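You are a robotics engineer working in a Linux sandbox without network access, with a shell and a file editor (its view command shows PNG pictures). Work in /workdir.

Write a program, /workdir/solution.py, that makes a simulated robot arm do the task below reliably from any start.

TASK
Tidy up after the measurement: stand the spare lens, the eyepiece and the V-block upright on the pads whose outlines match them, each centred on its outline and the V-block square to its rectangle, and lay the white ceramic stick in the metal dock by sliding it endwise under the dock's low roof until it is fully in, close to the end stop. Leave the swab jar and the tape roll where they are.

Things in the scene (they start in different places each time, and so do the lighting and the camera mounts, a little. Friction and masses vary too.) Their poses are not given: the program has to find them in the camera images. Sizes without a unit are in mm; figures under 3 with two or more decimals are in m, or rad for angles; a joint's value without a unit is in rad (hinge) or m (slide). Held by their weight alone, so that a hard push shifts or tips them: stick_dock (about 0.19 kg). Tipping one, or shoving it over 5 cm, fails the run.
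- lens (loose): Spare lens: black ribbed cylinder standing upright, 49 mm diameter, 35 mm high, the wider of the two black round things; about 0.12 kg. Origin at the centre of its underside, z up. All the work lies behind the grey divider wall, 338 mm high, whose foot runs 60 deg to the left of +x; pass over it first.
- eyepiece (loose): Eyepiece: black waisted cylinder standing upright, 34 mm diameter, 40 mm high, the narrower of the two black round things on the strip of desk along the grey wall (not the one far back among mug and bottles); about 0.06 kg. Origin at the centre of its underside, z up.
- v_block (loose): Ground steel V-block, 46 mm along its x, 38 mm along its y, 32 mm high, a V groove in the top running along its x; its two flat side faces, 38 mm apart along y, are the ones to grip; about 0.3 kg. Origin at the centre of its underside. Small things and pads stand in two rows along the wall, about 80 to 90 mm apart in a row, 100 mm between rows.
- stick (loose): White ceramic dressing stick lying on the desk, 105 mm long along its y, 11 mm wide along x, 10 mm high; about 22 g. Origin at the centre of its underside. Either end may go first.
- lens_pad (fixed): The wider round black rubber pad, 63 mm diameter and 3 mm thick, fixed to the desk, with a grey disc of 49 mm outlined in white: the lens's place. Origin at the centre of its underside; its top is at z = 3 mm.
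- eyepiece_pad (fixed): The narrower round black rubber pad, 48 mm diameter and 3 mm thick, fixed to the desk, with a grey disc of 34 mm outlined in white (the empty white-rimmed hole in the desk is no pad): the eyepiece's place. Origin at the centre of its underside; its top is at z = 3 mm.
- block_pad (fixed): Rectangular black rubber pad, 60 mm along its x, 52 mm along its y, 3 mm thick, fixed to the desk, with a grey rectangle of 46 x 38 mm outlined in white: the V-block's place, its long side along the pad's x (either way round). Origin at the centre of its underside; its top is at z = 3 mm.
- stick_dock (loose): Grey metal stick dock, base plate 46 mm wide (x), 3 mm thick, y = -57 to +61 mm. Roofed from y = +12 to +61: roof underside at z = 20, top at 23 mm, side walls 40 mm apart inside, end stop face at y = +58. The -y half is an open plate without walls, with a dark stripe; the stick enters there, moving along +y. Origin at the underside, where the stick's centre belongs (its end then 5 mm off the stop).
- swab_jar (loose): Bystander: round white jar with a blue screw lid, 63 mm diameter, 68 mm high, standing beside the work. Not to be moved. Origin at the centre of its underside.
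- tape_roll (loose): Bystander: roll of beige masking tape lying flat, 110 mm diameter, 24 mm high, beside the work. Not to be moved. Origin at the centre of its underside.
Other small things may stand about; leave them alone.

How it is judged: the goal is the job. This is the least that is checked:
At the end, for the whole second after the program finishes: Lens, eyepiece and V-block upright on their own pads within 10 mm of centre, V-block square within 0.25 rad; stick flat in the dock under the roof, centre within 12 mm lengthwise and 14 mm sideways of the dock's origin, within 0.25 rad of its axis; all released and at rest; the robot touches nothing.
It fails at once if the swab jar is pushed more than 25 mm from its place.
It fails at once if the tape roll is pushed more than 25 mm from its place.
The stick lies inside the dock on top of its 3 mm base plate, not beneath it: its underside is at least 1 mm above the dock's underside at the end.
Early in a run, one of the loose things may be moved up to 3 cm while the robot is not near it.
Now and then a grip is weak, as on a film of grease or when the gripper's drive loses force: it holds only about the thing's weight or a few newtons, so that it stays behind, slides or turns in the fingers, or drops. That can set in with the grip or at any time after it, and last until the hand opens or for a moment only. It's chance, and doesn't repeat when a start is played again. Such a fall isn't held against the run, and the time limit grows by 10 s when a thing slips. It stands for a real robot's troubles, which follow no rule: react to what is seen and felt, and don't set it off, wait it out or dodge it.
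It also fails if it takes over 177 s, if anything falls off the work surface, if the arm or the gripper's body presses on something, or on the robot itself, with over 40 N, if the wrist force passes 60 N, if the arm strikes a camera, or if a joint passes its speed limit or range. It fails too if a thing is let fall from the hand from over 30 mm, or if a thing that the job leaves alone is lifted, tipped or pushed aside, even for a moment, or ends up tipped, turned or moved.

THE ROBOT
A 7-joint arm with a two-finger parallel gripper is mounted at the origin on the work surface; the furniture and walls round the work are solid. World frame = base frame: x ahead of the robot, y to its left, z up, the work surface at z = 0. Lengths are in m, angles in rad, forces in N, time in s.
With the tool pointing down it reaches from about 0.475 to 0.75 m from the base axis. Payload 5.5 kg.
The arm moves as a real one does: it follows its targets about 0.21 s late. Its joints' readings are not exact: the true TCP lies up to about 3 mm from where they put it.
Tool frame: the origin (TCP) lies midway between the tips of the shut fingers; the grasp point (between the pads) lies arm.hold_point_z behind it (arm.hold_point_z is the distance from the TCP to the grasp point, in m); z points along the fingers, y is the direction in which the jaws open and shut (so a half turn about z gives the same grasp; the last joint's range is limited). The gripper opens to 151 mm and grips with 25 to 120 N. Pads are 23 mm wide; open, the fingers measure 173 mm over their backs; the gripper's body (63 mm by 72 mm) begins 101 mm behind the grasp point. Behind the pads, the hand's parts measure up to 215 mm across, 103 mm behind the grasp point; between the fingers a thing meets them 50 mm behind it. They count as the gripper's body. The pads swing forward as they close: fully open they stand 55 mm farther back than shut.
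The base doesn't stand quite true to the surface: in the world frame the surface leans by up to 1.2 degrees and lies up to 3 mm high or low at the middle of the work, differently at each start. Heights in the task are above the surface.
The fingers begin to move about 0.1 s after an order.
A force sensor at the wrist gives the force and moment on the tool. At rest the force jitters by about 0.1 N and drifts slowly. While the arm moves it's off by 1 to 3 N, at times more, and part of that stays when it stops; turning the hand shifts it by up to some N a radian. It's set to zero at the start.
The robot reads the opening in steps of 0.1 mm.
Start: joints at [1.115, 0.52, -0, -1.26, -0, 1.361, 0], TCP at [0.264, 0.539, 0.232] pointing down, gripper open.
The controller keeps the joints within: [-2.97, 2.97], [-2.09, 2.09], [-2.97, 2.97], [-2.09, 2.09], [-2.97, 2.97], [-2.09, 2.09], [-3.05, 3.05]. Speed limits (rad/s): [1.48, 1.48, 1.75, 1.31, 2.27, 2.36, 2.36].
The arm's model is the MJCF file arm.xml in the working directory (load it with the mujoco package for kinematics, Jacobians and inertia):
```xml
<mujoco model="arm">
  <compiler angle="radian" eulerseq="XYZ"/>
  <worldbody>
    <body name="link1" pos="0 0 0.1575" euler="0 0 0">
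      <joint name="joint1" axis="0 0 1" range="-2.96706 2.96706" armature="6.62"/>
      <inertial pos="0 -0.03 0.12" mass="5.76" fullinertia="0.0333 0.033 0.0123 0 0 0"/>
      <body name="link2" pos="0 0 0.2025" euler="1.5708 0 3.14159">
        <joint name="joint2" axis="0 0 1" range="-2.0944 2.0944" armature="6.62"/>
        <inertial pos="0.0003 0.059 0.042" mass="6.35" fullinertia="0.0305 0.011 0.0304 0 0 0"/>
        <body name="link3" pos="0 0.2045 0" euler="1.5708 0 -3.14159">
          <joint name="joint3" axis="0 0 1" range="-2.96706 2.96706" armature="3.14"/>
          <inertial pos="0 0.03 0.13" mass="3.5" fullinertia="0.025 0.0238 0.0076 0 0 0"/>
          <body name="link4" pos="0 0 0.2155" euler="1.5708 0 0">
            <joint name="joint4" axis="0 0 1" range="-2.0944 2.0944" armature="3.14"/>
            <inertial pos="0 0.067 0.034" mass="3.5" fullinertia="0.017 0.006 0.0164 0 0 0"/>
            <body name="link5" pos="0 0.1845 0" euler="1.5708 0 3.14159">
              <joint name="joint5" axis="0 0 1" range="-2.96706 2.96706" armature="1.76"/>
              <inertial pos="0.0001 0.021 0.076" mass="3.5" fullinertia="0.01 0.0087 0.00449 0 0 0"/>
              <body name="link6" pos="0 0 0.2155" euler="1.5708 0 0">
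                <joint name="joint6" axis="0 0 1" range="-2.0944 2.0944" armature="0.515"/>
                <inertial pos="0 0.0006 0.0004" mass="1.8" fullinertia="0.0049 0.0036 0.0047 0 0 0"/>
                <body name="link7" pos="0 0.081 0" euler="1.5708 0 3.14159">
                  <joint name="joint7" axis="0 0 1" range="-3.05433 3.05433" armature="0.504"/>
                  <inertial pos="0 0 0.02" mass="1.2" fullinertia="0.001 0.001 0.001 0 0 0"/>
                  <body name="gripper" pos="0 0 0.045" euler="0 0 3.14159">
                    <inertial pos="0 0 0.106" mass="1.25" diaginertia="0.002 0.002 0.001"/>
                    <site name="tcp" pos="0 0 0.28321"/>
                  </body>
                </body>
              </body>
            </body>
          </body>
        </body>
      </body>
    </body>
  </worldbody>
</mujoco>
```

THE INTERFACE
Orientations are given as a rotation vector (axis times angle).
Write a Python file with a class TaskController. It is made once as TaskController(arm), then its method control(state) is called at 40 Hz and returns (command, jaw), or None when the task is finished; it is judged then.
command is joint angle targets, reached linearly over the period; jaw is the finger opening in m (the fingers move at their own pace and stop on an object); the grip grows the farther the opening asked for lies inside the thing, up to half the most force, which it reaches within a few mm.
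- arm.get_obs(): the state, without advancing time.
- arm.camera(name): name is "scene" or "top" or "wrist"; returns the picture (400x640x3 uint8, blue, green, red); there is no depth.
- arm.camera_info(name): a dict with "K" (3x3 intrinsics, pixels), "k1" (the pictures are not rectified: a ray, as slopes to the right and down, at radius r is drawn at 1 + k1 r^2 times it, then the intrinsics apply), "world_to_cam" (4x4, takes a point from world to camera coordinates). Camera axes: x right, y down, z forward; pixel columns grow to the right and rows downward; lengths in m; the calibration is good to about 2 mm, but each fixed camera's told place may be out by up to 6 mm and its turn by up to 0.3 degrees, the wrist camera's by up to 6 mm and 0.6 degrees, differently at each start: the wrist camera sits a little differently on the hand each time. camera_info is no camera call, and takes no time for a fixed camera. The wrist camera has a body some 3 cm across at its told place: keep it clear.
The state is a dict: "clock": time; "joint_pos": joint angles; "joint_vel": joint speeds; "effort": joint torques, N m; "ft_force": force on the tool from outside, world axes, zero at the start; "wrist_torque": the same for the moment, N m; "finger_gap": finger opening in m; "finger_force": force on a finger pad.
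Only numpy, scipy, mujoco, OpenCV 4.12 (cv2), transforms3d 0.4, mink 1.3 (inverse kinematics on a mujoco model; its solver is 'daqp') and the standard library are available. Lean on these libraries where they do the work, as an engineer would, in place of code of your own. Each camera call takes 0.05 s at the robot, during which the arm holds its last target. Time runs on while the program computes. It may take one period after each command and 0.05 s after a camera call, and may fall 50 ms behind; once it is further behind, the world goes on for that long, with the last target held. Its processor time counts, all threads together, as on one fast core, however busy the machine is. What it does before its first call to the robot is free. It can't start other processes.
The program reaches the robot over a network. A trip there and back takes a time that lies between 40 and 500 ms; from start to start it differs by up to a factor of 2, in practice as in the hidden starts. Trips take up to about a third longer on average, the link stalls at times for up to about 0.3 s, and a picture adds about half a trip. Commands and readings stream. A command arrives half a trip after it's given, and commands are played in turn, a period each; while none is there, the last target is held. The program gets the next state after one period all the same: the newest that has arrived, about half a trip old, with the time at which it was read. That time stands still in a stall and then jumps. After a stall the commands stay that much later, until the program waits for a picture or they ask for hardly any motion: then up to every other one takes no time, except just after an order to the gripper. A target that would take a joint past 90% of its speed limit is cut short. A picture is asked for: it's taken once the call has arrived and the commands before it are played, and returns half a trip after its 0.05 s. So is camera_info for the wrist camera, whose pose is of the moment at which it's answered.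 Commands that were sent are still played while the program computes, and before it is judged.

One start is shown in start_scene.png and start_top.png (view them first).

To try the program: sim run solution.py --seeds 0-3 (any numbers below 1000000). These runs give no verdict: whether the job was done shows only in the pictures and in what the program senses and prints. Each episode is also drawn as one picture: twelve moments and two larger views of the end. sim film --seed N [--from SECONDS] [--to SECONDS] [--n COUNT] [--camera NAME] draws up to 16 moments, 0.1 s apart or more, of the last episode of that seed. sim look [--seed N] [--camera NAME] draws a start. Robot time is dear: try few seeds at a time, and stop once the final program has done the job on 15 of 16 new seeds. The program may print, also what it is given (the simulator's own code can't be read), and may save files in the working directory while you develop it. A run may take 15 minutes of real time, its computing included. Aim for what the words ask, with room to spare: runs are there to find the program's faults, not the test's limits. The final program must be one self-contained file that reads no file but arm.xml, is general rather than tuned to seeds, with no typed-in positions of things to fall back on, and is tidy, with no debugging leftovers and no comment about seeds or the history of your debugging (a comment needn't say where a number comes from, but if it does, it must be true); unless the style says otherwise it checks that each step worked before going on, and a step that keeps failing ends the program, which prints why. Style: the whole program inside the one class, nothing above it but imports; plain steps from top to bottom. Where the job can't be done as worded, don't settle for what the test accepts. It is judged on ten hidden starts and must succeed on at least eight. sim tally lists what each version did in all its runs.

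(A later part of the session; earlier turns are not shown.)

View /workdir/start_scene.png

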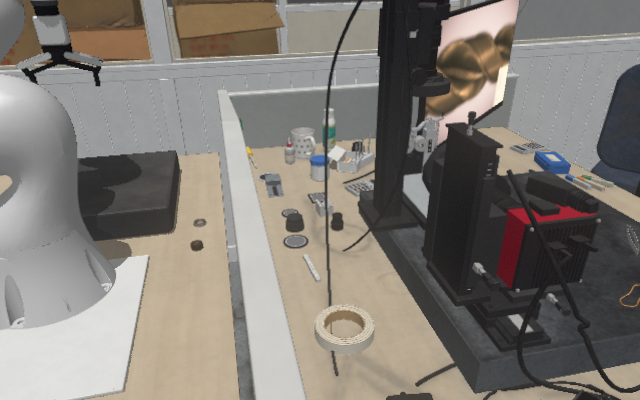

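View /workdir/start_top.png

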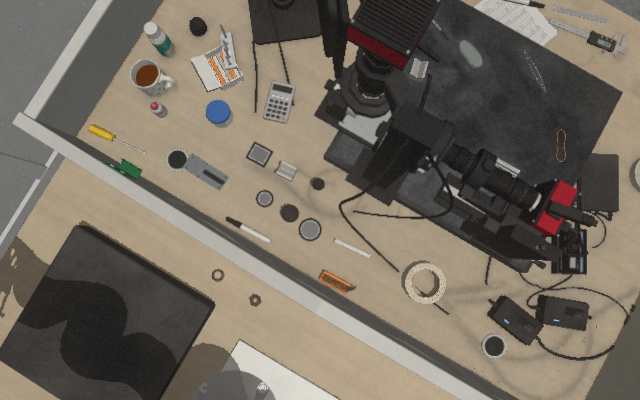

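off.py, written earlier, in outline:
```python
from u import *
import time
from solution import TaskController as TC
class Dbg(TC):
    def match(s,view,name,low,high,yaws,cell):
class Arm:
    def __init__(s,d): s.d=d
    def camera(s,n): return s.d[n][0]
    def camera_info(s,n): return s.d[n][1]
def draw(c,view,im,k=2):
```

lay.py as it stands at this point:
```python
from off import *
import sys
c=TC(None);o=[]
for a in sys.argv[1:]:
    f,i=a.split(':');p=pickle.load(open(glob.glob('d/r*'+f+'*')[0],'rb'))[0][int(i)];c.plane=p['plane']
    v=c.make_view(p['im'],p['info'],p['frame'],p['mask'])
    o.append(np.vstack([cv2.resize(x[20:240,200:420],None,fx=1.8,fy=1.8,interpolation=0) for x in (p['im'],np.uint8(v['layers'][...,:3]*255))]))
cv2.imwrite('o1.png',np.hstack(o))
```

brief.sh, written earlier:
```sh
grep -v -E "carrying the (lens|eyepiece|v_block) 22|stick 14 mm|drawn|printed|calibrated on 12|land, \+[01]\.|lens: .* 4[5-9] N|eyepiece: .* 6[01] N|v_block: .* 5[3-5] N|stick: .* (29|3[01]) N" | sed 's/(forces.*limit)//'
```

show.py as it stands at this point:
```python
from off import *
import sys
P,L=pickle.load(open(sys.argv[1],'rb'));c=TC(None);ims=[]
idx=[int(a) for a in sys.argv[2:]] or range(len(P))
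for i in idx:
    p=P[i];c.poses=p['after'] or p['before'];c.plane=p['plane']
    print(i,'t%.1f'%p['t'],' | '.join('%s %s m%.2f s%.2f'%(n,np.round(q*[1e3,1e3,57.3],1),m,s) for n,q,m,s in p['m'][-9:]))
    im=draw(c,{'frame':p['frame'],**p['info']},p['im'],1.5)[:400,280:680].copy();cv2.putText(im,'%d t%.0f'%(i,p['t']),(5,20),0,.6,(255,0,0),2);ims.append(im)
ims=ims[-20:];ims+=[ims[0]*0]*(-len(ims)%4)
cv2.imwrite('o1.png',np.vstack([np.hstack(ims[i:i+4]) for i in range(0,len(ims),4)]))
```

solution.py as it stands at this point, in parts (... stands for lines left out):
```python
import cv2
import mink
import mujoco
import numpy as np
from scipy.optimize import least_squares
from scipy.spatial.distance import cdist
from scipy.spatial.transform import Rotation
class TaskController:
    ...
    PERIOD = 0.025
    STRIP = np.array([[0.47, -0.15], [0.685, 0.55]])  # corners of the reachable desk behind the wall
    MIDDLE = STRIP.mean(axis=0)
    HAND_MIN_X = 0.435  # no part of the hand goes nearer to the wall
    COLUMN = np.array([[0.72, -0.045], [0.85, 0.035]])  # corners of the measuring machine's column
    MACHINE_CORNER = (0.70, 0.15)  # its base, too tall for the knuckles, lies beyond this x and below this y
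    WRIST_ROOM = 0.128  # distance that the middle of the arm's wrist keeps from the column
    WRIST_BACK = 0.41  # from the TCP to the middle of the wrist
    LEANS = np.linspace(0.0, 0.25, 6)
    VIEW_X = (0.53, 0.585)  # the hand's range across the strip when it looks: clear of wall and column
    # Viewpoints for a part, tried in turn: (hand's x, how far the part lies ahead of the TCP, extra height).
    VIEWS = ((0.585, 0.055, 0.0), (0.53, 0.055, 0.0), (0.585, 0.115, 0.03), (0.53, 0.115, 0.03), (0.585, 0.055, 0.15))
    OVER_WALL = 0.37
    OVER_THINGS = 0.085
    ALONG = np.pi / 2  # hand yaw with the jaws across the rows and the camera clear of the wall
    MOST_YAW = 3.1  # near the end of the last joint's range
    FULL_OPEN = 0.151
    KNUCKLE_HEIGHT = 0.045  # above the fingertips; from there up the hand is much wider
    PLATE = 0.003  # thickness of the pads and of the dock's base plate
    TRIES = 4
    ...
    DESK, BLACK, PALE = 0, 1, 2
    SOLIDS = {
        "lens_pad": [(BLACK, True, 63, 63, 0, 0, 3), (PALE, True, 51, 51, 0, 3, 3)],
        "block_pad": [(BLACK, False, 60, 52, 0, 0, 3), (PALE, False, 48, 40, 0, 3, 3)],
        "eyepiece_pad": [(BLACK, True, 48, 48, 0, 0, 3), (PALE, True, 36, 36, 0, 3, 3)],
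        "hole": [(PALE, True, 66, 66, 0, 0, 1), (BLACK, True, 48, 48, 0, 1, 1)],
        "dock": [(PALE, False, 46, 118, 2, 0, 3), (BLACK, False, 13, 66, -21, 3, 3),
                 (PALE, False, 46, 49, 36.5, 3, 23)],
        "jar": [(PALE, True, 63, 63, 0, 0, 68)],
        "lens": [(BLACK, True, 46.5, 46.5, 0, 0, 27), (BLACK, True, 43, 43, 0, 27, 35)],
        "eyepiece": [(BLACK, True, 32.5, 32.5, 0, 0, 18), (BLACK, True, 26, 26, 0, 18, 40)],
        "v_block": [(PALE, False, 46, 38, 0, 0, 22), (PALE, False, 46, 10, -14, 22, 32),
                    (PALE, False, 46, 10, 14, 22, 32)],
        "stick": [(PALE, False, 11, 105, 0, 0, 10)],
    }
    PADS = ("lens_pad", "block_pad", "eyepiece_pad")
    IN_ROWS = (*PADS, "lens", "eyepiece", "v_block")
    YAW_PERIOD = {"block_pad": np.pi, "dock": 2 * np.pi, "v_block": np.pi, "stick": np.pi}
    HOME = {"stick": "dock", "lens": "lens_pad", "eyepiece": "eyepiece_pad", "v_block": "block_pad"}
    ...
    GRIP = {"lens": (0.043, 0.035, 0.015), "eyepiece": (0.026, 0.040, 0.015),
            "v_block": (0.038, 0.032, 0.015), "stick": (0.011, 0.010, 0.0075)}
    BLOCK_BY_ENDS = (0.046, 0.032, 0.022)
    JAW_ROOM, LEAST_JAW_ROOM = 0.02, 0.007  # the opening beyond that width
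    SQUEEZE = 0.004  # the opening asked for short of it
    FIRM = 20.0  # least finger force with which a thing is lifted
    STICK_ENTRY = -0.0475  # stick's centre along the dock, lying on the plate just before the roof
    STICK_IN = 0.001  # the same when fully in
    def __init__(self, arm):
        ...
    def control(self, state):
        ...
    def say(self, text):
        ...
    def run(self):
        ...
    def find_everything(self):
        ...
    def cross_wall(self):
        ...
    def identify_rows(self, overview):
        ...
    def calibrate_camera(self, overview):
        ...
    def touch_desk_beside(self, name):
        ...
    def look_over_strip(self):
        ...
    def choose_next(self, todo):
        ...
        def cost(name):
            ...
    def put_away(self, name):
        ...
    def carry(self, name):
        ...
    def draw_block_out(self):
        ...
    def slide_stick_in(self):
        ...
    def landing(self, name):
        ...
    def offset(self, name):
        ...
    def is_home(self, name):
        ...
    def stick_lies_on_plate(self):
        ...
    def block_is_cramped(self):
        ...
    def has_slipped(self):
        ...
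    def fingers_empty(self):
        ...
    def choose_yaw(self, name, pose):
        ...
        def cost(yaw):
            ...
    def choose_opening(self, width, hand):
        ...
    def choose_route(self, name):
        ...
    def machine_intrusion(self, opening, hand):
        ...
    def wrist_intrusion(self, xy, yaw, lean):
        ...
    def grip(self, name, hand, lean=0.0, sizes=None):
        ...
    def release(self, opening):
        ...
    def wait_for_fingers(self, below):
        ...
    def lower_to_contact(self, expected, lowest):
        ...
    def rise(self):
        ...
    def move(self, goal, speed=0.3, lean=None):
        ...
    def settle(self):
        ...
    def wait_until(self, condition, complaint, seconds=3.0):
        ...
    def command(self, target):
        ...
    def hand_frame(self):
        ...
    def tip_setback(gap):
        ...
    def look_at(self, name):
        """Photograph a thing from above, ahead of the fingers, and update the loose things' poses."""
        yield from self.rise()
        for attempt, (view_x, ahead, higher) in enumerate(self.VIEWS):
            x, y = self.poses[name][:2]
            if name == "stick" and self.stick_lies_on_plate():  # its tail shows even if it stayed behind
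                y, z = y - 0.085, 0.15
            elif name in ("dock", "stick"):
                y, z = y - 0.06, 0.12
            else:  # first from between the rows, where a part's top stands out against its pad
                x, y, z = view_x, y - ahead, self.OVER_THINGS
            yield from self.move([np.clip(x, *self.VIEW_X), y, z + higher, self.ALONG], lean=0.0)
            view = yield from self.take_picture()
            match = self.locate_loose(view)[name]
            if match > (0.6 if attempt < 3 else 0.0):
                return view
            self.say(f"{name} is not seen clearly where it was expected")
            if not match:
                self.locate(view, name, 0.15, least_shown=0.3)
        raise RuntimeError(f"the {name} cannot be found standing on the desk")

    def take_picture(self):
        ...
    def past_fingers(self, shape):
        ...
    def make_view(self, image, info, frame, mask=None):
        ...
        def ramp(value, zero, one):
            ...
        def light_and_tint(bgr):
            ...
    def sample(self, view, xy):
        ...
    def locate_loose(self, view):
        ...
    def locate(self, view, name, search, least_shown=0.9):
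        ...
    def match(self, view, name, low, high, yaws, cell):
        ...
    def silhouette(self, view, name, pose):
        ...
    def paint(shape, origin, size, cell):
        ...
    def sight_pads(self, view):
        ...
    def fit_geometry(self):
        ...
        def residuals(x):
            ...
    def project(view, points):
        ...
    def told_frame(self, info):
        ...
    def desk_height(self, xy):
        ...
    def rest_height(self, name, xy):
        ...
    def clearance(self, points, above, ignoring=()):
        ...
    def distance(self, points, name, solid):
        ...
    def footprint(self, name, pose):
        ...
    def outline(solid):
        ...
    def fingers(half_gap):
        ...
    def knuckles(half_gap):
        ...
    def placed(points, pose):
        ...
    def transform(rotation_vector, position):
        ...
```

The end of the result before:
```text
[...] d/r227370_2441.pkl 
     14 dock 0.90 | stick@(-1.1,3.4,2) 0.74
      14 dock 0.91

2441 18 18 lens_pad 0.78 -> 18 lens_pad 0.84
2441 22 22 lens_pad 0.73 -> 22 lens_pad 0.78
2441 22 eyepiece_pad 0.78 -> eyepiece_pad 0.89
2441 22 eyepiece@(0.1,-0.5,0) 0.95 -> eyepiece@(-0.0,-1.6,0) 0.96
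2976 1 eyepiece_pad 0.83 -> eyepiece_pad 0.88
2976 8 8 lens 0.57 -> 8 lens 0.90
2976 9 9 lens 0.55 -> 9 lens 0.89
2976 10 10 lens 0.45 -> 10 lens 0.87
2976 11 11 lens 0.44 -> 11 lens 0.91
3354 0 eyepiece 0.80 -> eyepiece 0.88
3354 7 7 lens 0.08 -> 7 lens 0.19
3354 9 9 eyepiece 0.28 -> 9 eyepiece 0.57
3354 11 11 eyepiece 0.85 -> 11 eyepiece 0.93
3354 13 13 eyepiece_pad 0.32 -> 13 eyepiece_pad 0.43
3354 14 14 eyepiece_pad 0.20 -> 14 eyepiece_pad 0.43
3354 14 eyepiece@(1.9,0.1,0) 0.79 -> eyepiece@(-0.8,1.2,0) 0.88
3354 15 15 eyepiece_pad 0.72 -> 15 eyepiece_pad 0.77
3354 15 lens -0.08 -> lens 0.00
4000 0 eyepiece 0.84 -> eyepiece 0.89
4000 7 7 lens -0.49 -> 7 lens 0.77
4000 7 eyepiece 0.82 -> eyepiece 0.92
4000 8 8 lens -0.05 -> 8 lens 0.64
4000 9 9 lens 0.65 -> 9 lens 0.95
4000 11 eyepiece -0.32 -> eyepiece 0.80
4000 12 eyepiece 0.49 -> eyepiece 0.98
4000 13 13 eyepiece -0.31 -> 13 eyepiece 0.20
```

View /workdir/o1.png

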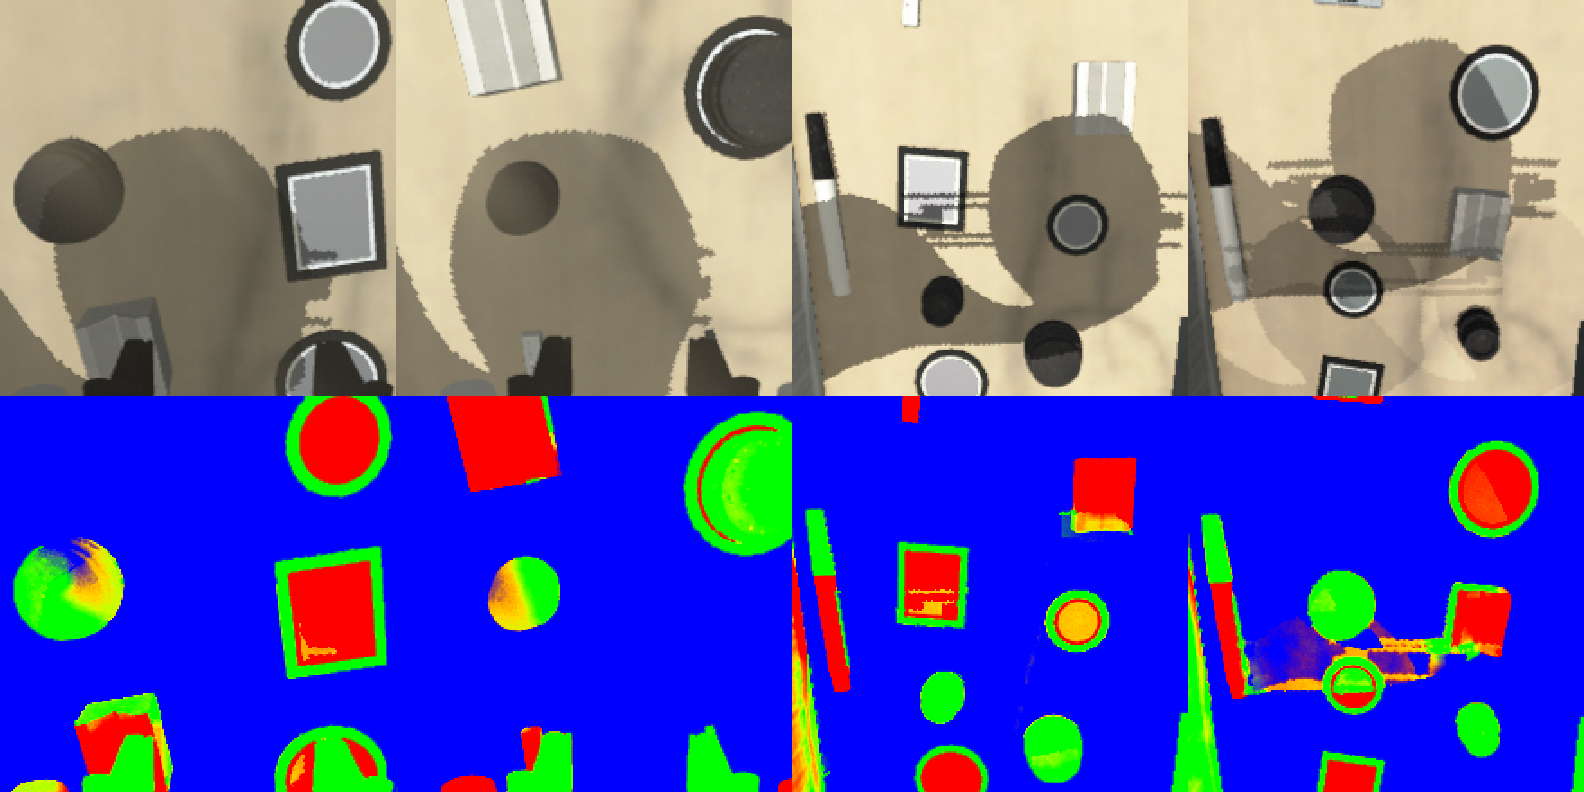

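```bash
cd /workdir && cat > a19.py <<'E'
from off import *
import v18
def run(K,p):
    c=K(None);c.poses={k:v.copy() for k,v in p['before'].items()};c.plane=p['plane']
    v=c.make_view(p['im'],p['info'],p['frame'],p['mask']);m=c.locate_loose(v);return m,c.poses
for f in sorted(glob.glob('d/r*.pkl')):
    P,L=pickle.load(open(f,'rb'))
    for i,p in enumerate(P):
        if i<5: continue
        (m0,p0),(m1,p1)=run(v18.TaskController,p),run(TC,p)
        for n in m0:
            d=(p1[n]-p0[n])*[1e3,1e3,57.3]
            if abs(d[:2]).max()>1.2 or (m0[n]>0)!=(m1[n]>0) or m1[n]<m0[n]-.04: print(f[-8:-4],i,n,'%.2f %.2f'%(m0[n],m1[n]),d.round(1))
E
python a19.py; python lay.py 2441:14 2441:6 2441:5 2253:13
```

View /workdir/o1.png

```text
1393 9 eyepiece 0.00 0.97 [-0.4  0.2  0. ]
2441 14 stick 0.74 0.00 [ 1.  -1.8 -1.6]
3354 9 eyepiece 0.00 0.57 [ 1.8 -0.9  0. ]
3354 14 eyepiece 0.79 0.88 [-1.4  0.4  0. ]
4000 7 lens 0.00 0.77 [0.3 3.3 0. ]
4000 8 lens 0.00 0.64 [1.4 1.8 0. ]
4000 11 eyepiece 0.00 0.80 [ 2.7 -0.5  0. ]
```

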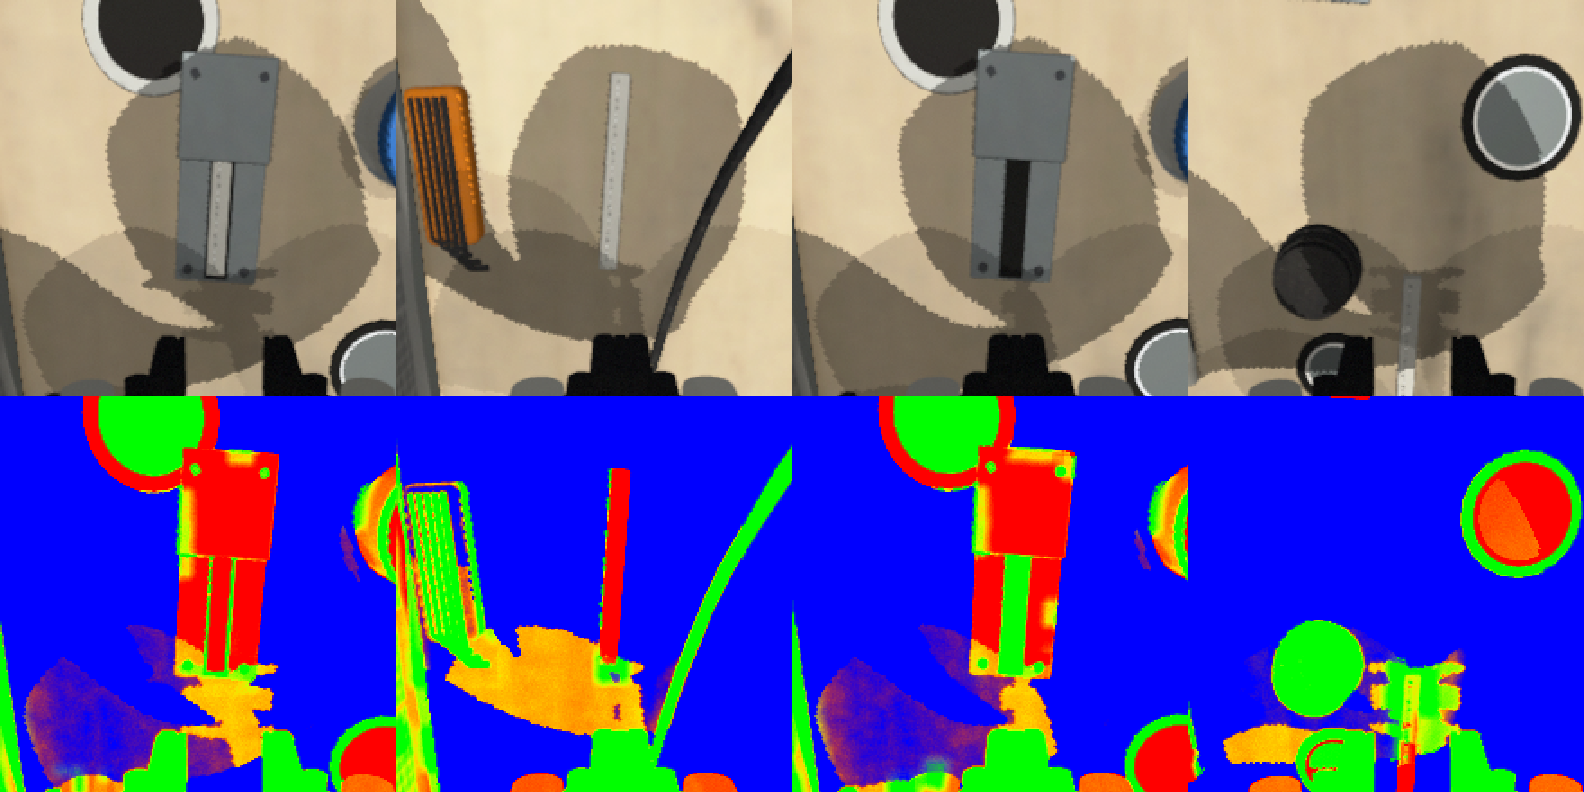

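```bash
cd /workdir && cp v18.py solution.py; python - <<'E'
s=open('solution.py').read()
def R(a,b):
    global s
    assert s.count(a)==1,a
    s=s.replace(a,b)
R('''    # Viewpoints for a part, tried in turn: (hand's x, how far the part lies ahead of the TCP, extra height).
    VIEWS = ((0.585, 0.055, 0.0), (0.53, 0.055, 0.0), (0.585, 0.115, 0.03), (0.53, 0.115, 0.03), (0.585, 0.055, 0.15))
''','''    # Viewpoints for a part, tried in turn: (hand's x, how far along the strip the part lies from it, extra
    # height, turn). They put the part in different areas of the picture, in case the glass is smudged.
    VIEWS = ((0.585, 0.055, 0.0, 0.0), (0.585, 0.11, 0.0, 0.8), (0.575, 0.11, 0.0, -0.8),
             (0.585, 0.055, 0.12, 0.0), (0.53, 0.055, 0.0, 0.0))
''')
R('''        for attempt, (view_x, ahead, higher) in enumerate(self.VIEWS):''','''        expected = self.poses[name]
        for attempt, (view_x, ahead, higher, turn) in enumerate(self.VIEWS):''')
R("z + higher, self.ALONG], lean=0.0)","z + higher, self.ALONG + turn], lean=0.0)")
R('''            if not match:
                self.locate(view, name, 0.15, least_shown=0.3)
''','''            if not match:
                self.poses[name] = expected
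                if attempt >= 2:  # search farther afield; the next view has to confirm what is found
                    self.locate(view, name, 0.15, least_shown=0.3)
''')
open('solution.py','w').write(s)
E
cat solution.py devtail.py > dev.py
cat >> dev.py <<'E'
    def locate_loose(s,view):
        r=super().locate_loose(view)
        if s.state['clock']>46:
            s.n=getattr(s,'n',0)
        return r
    def look_at(s,name):
        k=s.__dict__.setdefault('cnt',{}); k[name]=k.get(name,0)+1
        if (name,k[name]) in (('v_block',1),('v_block',2),('stick',3),('stick',4),('dock',2),('eyepiece',2)):
            s.VIEWS=Base.VIEWS[1+k[name]%2:]
        else: s.VIEWS=Base.VIEWS
        return (yield from super().look_at(name))
E
sim run dev.py --seeds 405 | tee log
```

```text
seed 405: ran (140.63 s, 5.59 s of it while the program computed)
  peaks (forces smoothed over 0.04 s; joint_speed as a share of its limit): {'wrist_N': 26.79, 'joint_speed': 0.68}
  printed:
      15.4 s  camera calibrated on 12 sightings, misfit 0.1 mm
      28.2 s  desk felt +0.2 mm from where it was expected
      41.7 s  desk felt -0.2 mm from where it was expected
      51.4 s  v_block: fingers shut to 35.6 mm with 54 N
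      51.4 s  carrying the v_block 22 mm above the desk
      59.2 s  v_block felt to land, +2.3 mm from the expected height
      62.6 s  v_block at (+0.6, -0.7) mm, +0.00 rad from the block_pad
      64.9 s  eyepiece is not seen clearly where it was expected
      70.5 s  eyepiece: fingers shut to 24.3 mm with 60 N
      70.5 s  carrying the eyepiece 22 mm above the desk
      80.9 s  eyepiece felt to land, +2.4 mm from the expected height
      84.2 s  eyepiece at (+0.6, -0.4) mm, +0.00 rad from the eyepiece_pad
      86.5 s  lens is not seen clearly where it was expected
      92.4 s  lens: fingers shut to 40.2 mm with 43 N
      92.4 s  carrying the lens 22 mm above the desk
     100.6 s  lens felt to land, +2.9 mm from the expected height
     104.1 s  lens at (-3.8, +1.6) mm, +0.00 rad from the lens_pad
     113.9 s  stick: fingers shut to 8.0 mm with 30 N
     113.9 s  carrying the stick 14 mm above the desk
     123.3 s  stick felt to land, +0.1 mm from the expected height
     130.4 s  stick: fingers shut to 7.8 mm with 29 N
     136.5 s  stick at (+2.0, +2.3) mm, -0.01 rad from the dock
     138.9 s  done: everything is in its place
    d/r231627_4213.pkl
seed 405 drawn, picture: /workdir/pics/film_57_405.png
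1 run
```

```bash
cd /workdir && sed -i 's/\[:400,280:680\]/[:400,180:880]/; s/-len(ims)%4/-len(ims)%3/; s/i:i+4\]) for i in range(0,len(ims),4)/i:i+3]) for i in range(0,len(ims),3)/' show.py && python show.py d/r231627_4213.pkl 8 9 10 11 12 13 14 15 16 17 18 19
```

View /workdir/o1.png

```text
8 t47.7 lens [510.  223.6   0. ] m0.87 s1.00 | eyepiece [535.1  71.3   0. ] m0.87 s0.60 | v_block [531.9 142.7 -79.7] m0.88 s1.00 | stick [539.2 -55.7   5.3] m0.63 s0.32
9 t62.6 block_pad [637.4 211.1 -81.5] m0.85 s1.00 | lens [507.6 223.9   0. ] m0.88 s0.73 | eyepiece [535.3  71.3   0. ] m0.82 s1.00 | v_block [636.8 210.4 -81.5] m0.91 s1.00
10 t64.9 eyepiece [538.1  72.1   0. ] m-0.32 s1.00
11 t67.0 block_pad [638.1 211.8 -81.7] m0.89 s0.77 | eyepiece [536.2  72.    0. ] m0.84 s1.00 | v_block [637.7 211.7 -84.3] m0.88 s0.63 | stick [538.5 -55.    5.1] m0.79 s0.88
12 t84.2 eyepiece_pad [633.7 290.6   0. ] m0.76 s1.00 | block_pad [636.7 211.4 -81.5] m0.87 s0.37 | lens [507.5 226.6   0. ] m0.43 s1.00 | eyepiece [634.3 290.2   0. ] m0.87 s1.00 | v_block [650.9 198.2 -66.9] m0.00 s0.01
13 t86.5 eyepiece_pad [633.7 290.6   0. ] m0.82 s1.00 | block_pad [636.7 211.1 -81.5] m0.85 s1.00 | lens [507.9 225.5   0. ] m-0.01 s1.00 | eyepiece [634.5 290.2   0. ] m0.90 s1.00 | v_block [636.6 210.4 -82. ] m0.84 s1.00
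14 t88.8 eyepiece_pad [634.2 290.6   0. ] m0.77 s1.00 | block_pad [637.1 211.2 -81.5] m0.85 s1.00 | lens [507.6 224.1   0. ] m0.92 s0.95 | eyepiece [634.7 290.2   0. ] m0.88 s1.00 | v_block [636.6 210.7 -81.5] m0.89 s1.00
15 t104.1 lens_pad [643.7 119.3   0. ] m0.78 s1.00 | block_pad [637.8 211.2 -81.5] m0.87 s0.61 | lens [639.9 120.9   0. ] m0.90 s1.00 | v_block [637.5 210.9 -83.8] m0.79 s0.56
16 t106.8 dock [531.1 396.6   2. ] m0.90 s1.00
17 t110.5 stick [539.2 -55.4   4.9] m0.81 s1.00
18 t126.7 lens_pad [641.1 118.9   0. ] m0.81 s0.63 | eyepiece_pad [632.9 290.2   0. ] m0.71 s1.00 | block_pad [635.8 210.8 -81.5] m0.81 s1.00 | dock [532.  396.    1.8] m0.93 s1.00 | lens [639.4 120.9   0. ] m0.88 s0.50 | eyepiece [633.1 289.5   0. ] m0.89 s1.00 | v_block [635.3 209.7 -82. ] m0.86 s1.00 | stick [534.  348.7   0.5] m0.84 s1.00
19 t136.5 dock [531.2 396.4   1.8] m0.88 s1.00 | stick [533.2 398.8   1.4] m0.94 s1.00
```

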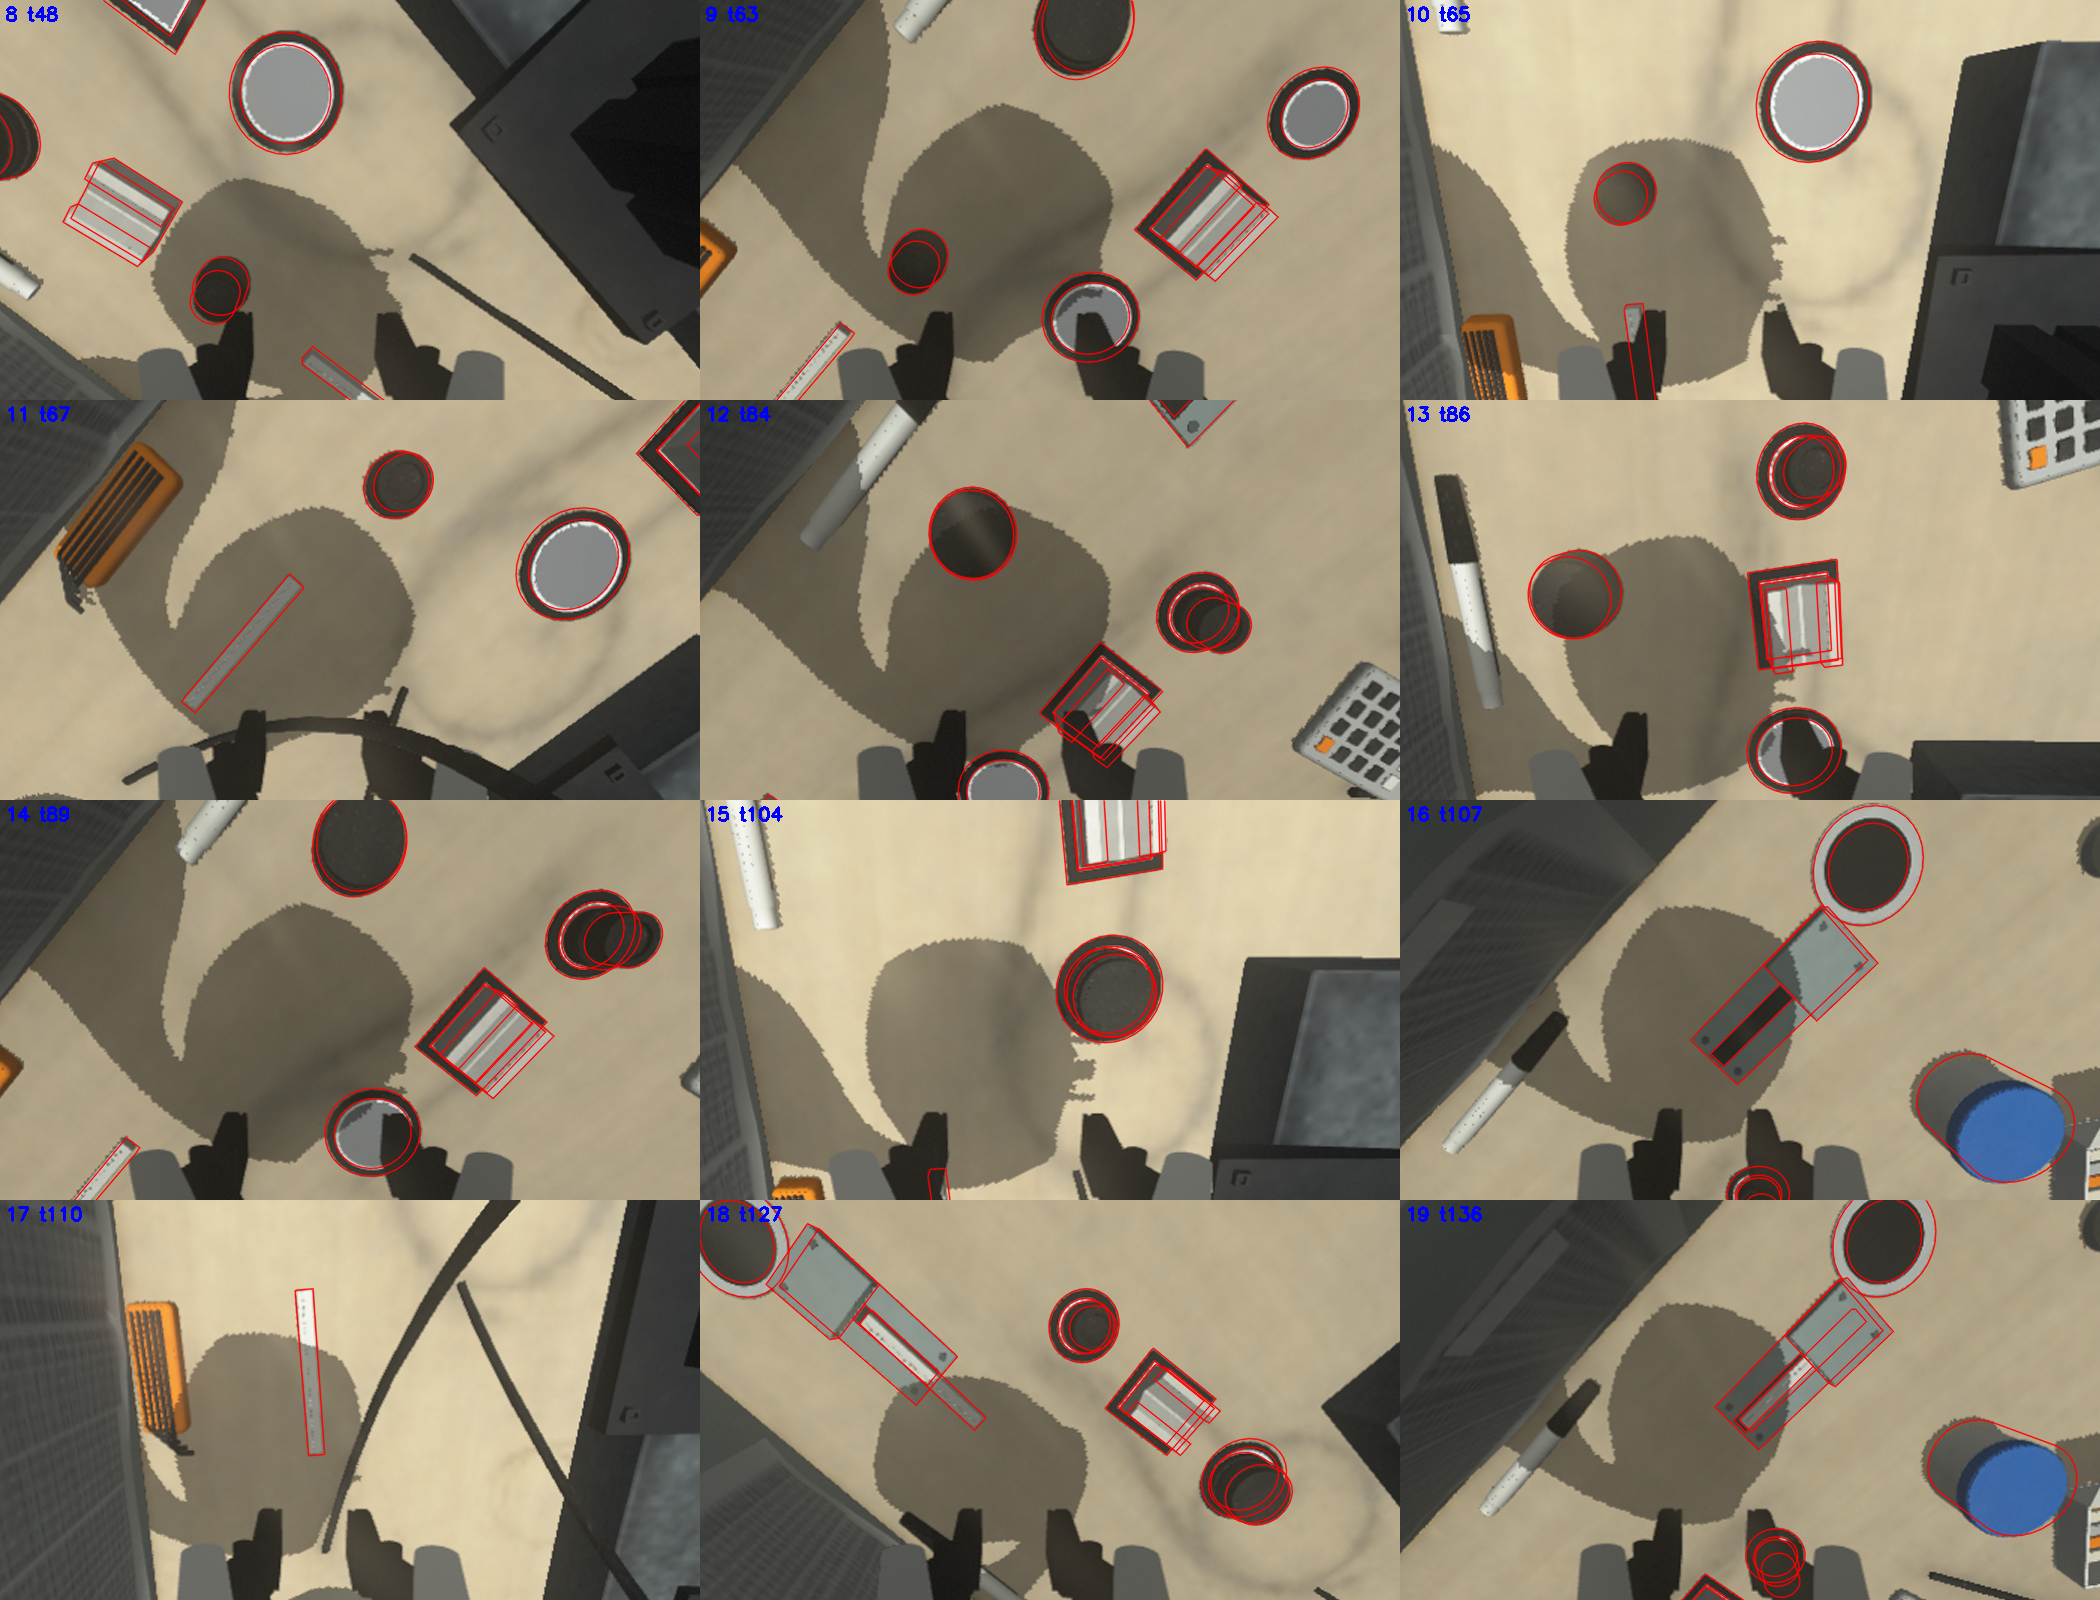

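```bash
cd /workdir && sed -i 's/(0.585, 0.11, 0.0, 0.8), (0.575, 0.11, 0.0, -0.8)/(0.585, 0.10, 0.0, 0.8), (0.575, 0.10, 0.0, -0.8)/' solution.py && sed -n 10,75p solution.py && grep -n "def look_at" -A26 solution.py && sim run solution.py --seeds 500-503 | tee log500 | sh brief.sh
```

```text
class TaskController:
    """Stands three parts on their pads and slides the stick into its dock.

    Everything is in the strip frame: the base frame turned so that x points across the divider
    wall and y along it. A thing's pose is (x, y, yaw), the hand's is (x, y, z, yaw).
    Steps are generators that yield one command per period; run() lists them in order.
    """

    PERIOD = 0.025
    STRIP = np.array([[0.47, -0.15], [0.685, 0.55]])  # corners of the reachable desk behind the wall
    MIDDLE = STRIP.mean(axis=0)
    HAND_MIN_X = 0.435  # no part of the hand goes nearer to the wall
    COLUMN = np.array([[0.72, -0.045], [0.85, 0.035]])  # corners of the measuring machine's column
    MACHINE_CORNER = (0.70, 0.15)  # its base, too tall for the knuckles, lies beyond this x and below this y
    WRIST_ROOM = 0.128  # distance that the middle of the arm's wrist keeps from the column
    WRIST_BACK = 0.41  # from the TCP to the middle of the wrist
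    LEANS = np.linspace(0.0, 0.25, 6)
    VIEW_X = (0.53, 0.585)  # the hand's range across the strip when it looks: clear of wall and column
    # Viewpoints for a part, tried in turn: (hand's x, how far along the strip the part lies from it, extra
    # height, turn). They put the part in different areas of the picture, in case the glass is smudged.
    VIEWS = ((0.585, 0.055, 0.0, 0.0), (0.585, 0.10, 0.0, 0.8), (0.575, 0.10, 0.0, -0.8),
             (0.585, 0.055, 0.12, 0.0), (0.53, 0.055, 0.0, 0.0))
    OVER_WALL = 0.37
    OVER_THINGS = 0.085
    ALONG = np.pi / 2  # hand yaw with the jaws across the rows and the camera clear of the wall
    MOST_YAW = 3.1  # near the end of the last joint's range
    FULL_OPEN = 0.151
    KNUCKLE_HEIGHT = 0.045  # above the fingertips; from there up the hand is much wider
    PLATE = 0.003  # thickness of the pads and of the dock's base plate
    TRIES = 4

    # Solids: (colour, round?, size x, size y, centre y, bottom, top) in mm, in painting order.
    # The things are listed from the lowest layer up.
    DESK, BLACK, PALE = 0, 1, 2
    SOLIDS = {
        "lens_pad": [(BLACK, True, 63, 63, 0, 0, 3), (PALE, True, 51, 51, 0, 3, 3)],
        "block_pad": [(BLACK, False, 60, 52, 0, 0, 3), (PALE, False, 48, 40, 0, 3, 3)],
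        "eyepiece_pad": [(BLACK, True, 48, 48, 0, 0, 3), (PALE, True, 36, 36, 0, 3, 3)],
        "hole": [(PALE, True, 66, 66, 0, 0, 1), (BLACK, True, 48, 48, 0, 1, 1)],
        "dock": [(PALE, False, 46, 118, 2, 0, 3), (BLACK, False, 13, 66, -21, 3, 3),
                 (PALE, False, 46, 49, 36.5, 3, 23)],
        "jar": [(PALE, True, 63, 63, 0, 0, 68)],
        "lens": [(BLACK, True, 46.5, 46.5, 0, 0, 27), (BLACK, True, 43, 43, 0, 27, 35)],
        "eyepiece": [(BLACK, True, 32.5, 32.5, 0, 0, 18), (BLACK, True, 26, 26, 0, 18, 40)],
        "v_block": [(PALE, False, 46, 38, 0, 0, 22), (PALE, False, 46, 10, -14, 22, 32),
                    (PALE, False, 46, 10, 14, 22, 32)],
        "stick": [(PALE, False, 11, 105, 0, 0, 10)],
    }
    PADS = ("lens_pad", "block_pad", "eyepiece_pad")
    IN_ROWS = (*PADS, "lens", "eyepiece", "v_block")
    YAW_PERIOD = {"block_pad": np.pi, "dock": 2 * np.pi, "v_block": np.pi, "stick": np.pi}
    HOME = {"stick": "dock", "lens": "lens_pad", "eyepiece": "eyepiece_pad", "v_block": "block_pad"}
    # Grips: (width between the jaws, height of the thing, how far the fingertips reach down it).
    GRIP = {"lens": (0.043, 0.035, 0.015), "eyepiece": (0.026, 0.040, 0.015),
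            "v_block": (0.038, 0.032, 0.015), "stick": (0.011, 0.010, 0.0075)}
    BLOCK_BY_ENDS = (0.046, 0.032, 0.022)
    JAW_ROOM, LEAST_JAW_ROOM = 0.02, 0.007  # the opening beyond that width
    SQUEEZE = 0.004  # the opening asked for short of it
    FIRM = 20.0  # least finger force with which a thing is lifted
    STICK_ENTRY = -0.0475  # stick's centre along the dock, lying on the plate just before the roof
    STICK_IN = 0.001  # the same when fully in

    def __init__(self, arm):
        cv2.setNumThreads(1)
        self.arm = arm
        self.model = mujoco.MjModel.from_xml_path("arm.xml")
527:    def look_at(self, name):
528-        """Photograph a thing from above, ahead of the fingers, and update the loose things' poses."""
529-        yield from self.rise()
530-        expected = self.poses[name]
531-        for attempt, (view_x, ahead, higher, turn) in enumerate(self.VIEWS):
532-            x, y = self.poses[name][:2]
533-            if name == "stick" and self.stick_lies_on_plate():  # its tail shows even if it stayed behind
534-                y, z = y - 0.085, 0.15
535-            elif name in ("dock", "stick"):
536-                y, z = y - 0.06, 0.12
537-            else:  # first from between the rows, where a part's top stands out against its pad
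538-                x, y, z = view_x, y - ahead, self.OVER_THINGS
539-            yield from self.move([np.clip(x, *self.VIEW_X), y, z + higher, self.ALONG + turn], lean=0.0)
540-            view = yield from self.take_picture()
541-            match = self.locate_loose(view)[name]
542-            if match > (0.6 if attempt < 3 else 0.0):
543-                return view
544-            self.say(f"{name} is not seen clearly where it was expected")
545-            if not match:
546-                self.poses[name] = expected
547-                if attempt >= 2:  # search farther afield; the next view has to confirm what is found
548-                    self.locate(view, name, 0.15, least_shown=0.3)
549-        raise RuntimeError(f"the {name} cannot be found standing on the desk")
550-
551-    def take_picture(self):
552-        yield from self.settle()
553-        image = self.arm.camera("wrist")
seed 500: ran (126.35 s, 5.17 s of it while the program computed)
  peaks : {'wrist_N': 24.75, 'joint_speed': 0.65}
      26.4 s  desk felt -0.1 mm from where it was expected
      37.1 s  desk felt +2.7 mm from where it was expected
      56.0 s  lens at (-1.0, -0.4) mm, +0.00 rad from the lens_pad
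      71.3 s  v_block at (-0.7, -0.0) mm, +0.00 rad from the block_pad
      89.2 s  eyepiece at (+0.7, -0.5) mm, +0.00 rad from the eyepiece_pad
      99.0 s  carrying the stick 29 mm above the desk
     121.7 s  stick at (+0.2, +3.2) mm, +0.02 rad from the dock
     124.7 s  done: everything is in its place
seed 501: ran (128.53 s, 4.92 s of it while the program computed)
  peaks : {'wrist_N': 24.42, 'joint_speed': 0.65}
      28.2 s  desk felt -2.3 mm from where it was expected
      40.5 s  desk felt +0.1 mm from where it was expected
      60.0 s  v_block at (+1.1, +0.9) mm, -0.01 rad from the block_pad
      76.3 s  lens at (-1.1, -1.0) mm, +0.00 rad from the lens_pad
      92.5 s  eyepiece at (+0.9, -0.9) mm, +0.00 rad from the eyepiece_pad
     102.0 s  carrying the stick 29 mm above the desk
     123.9 s  stick at (+1.2, -2.4) mm, -0.01 rad from the dock
     126.9 s  done: everything is in its place
seed 502: ran (125.9 s, 4.84 s of it while the program computed)
  peaks : {'wrist_N': 20.13, 'joint_speed': 0.65}
      23.9 s  desk felt +5.4 mm from where it was expected
      36.3 s  desk felt -0.3 mm from where it was expected
      55.8 s  lens at (-1.7, -0.8) mm, +0.00 rad from the lens_pad
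      71.9 s  eyepiece at (-0.7, +0.7) mm, +0.00 rad from the eyepiece_pad
     103.4 s  stick at (+0.9, +2.4) mm, -0.03 rad from the dock
     108.8 s  carrying the v_block 50 mm above the desk
     121.8 s  v_block at (-1.5, -0.5) mm, -0.00 rad from the block_pad
     124.3 s  done: everything is in its place
seed 503: ran (131.47 s, 5.08 s of it while the program computed)
  peaks : {'wrist_N': 26.62, 'joint_speed': 0.65}
      27.4 s  desk felt +0.8 mm from where it was expected
      40.1 s  desk felt -0.2 mm from where it was expected
      48.9 s  lens: fingers shut to 40.5 mm with 50 N
      60.3 s  lens at (-2.1, +0.2) mm, +0.00 rad from the lens_pad
      78.7 s  v_block at (+0.3, +0.0) mm, -0.00 rad from the block_pad
      95.3 s  eyepiece at (-0.2, +0.0) mm, +0.00 rad from the eyepiece_pad
     127.5 s  stick at (-0.1, +2.7) mm, -0.03 rad from the dock
     129.8 s  done: everything is in its place
4 run
```

```bash
cd /workdir && sim run solution.py --seeds 504-507 | tee log504 | sh brief.sh
```

```text
seed 504: ran (143.68 s, 4.87 s of it while the program computed)
  peaks : {'wrist_N': 23.59, 'joint_speed': 0.65}
      27.0 s  desk felt +2.1 mm from where it was expected
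      39.2 s  desk felt +0.9 mm from where it was expected
      62.3 s  lens at (+0.3, +0.3) mm, +0.00 rad from the lens_pad
      79.8 s  eyepiece at (+0.6, -0.1) mm, +0.00 rad from the eyepiece_pad
      96.9 s  v_block at (-0.4, -0.5) mm, -0.00 rad from the block_pad
     106.4 s  carrying the stick 29 mm above the desk
     108.2 s  stick slipped from the fingers
     114.5 s  carrying the stick 29 mm above the desk
     138.9 s  stick at (+0.5, +2.5) mm, +0.02 rad from the dock
     142.1 s  done: everything is in its place
seed 505: ran (131.01 s, 4.9 s of it while the program computed)
  peaks : {'wrist_N': 21.48, 'joint_speed': 0.65}
      26.8 s  desk felt +0.5 mm from where it was expected
      38.3 s  desk felt +2.1 mm from where it was expected
      47.3 s  carrying the v_block 29 mm above the desk
      59.6 s  v_block at (+0.6, -0.6) mm, +0.01 rad from the block_pad
      76.0 s  lens at (-0.8, -0.7) mm, +0.00 rad from the lens_pad
      93.4 s  eyepiece at (-1.1, +0.5) mm, +0.00 rad from the eyepiece_pad
     126.2 s  stick at (-0.8, +2.3) mm, +0.03 rad from the dock
     129.2 s  done: everything is in its place
seed 506: ran (129.37 s, 4.91 s of it while the program computed)
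  peaks : {'wrist_N': 25.31, 'joint_speed': 0.65}
      28.4 s  desk felt -2.8 mm from where it was expected
      38.9 s  desk felt +2.4 mm from where it was expected
      60.3 s  lens at (+1.1, -0.2) mm, +0.00 rad from the lens_pad
      75.9 s  v_block at (-0.3, -0.3) mm, -0.00 rad from the block_pad
      92.3 s  eyepiece at (-0.2, +0.4) mm, +0.00 rad from the eyepiece_pad
     102.0 s  carrying the stick 29 mm above the desk
     124.8 s  stick at (+1.2, +2.7) mm, -0.02 rad from the dock
     127.7 s  done: everything is in its place
seed 507: ran (138.84 s, 4.56 s of it while the program computed)
  peaks : {'wrist_N': 25.55, 'joint_speed': 0.65}
      29.5 s  desk felt -2.0 mm from where it was expected
      41.9 s  desk felt +0.9 mm from where it was expected
      63.6 s  v_block at (-0.4, -0.7) mm, +0.00 rad from the block_pad
      83.5 s  lens at (-1.7, -0.4) mm, +0.00 rad from the lens_pad
     101.3 s  eyepiece at (-0.1, -0.2) mm, +0.00 rad from the eyepiece_pad
     127.6 s  stick: fingers shut to 10.6 mm with 0 N
     135.0 s  stick at (-0.3, +2.6) mm, +0.00 rad from the dock
     137.3 s  done: everything is in its place
4 run
```

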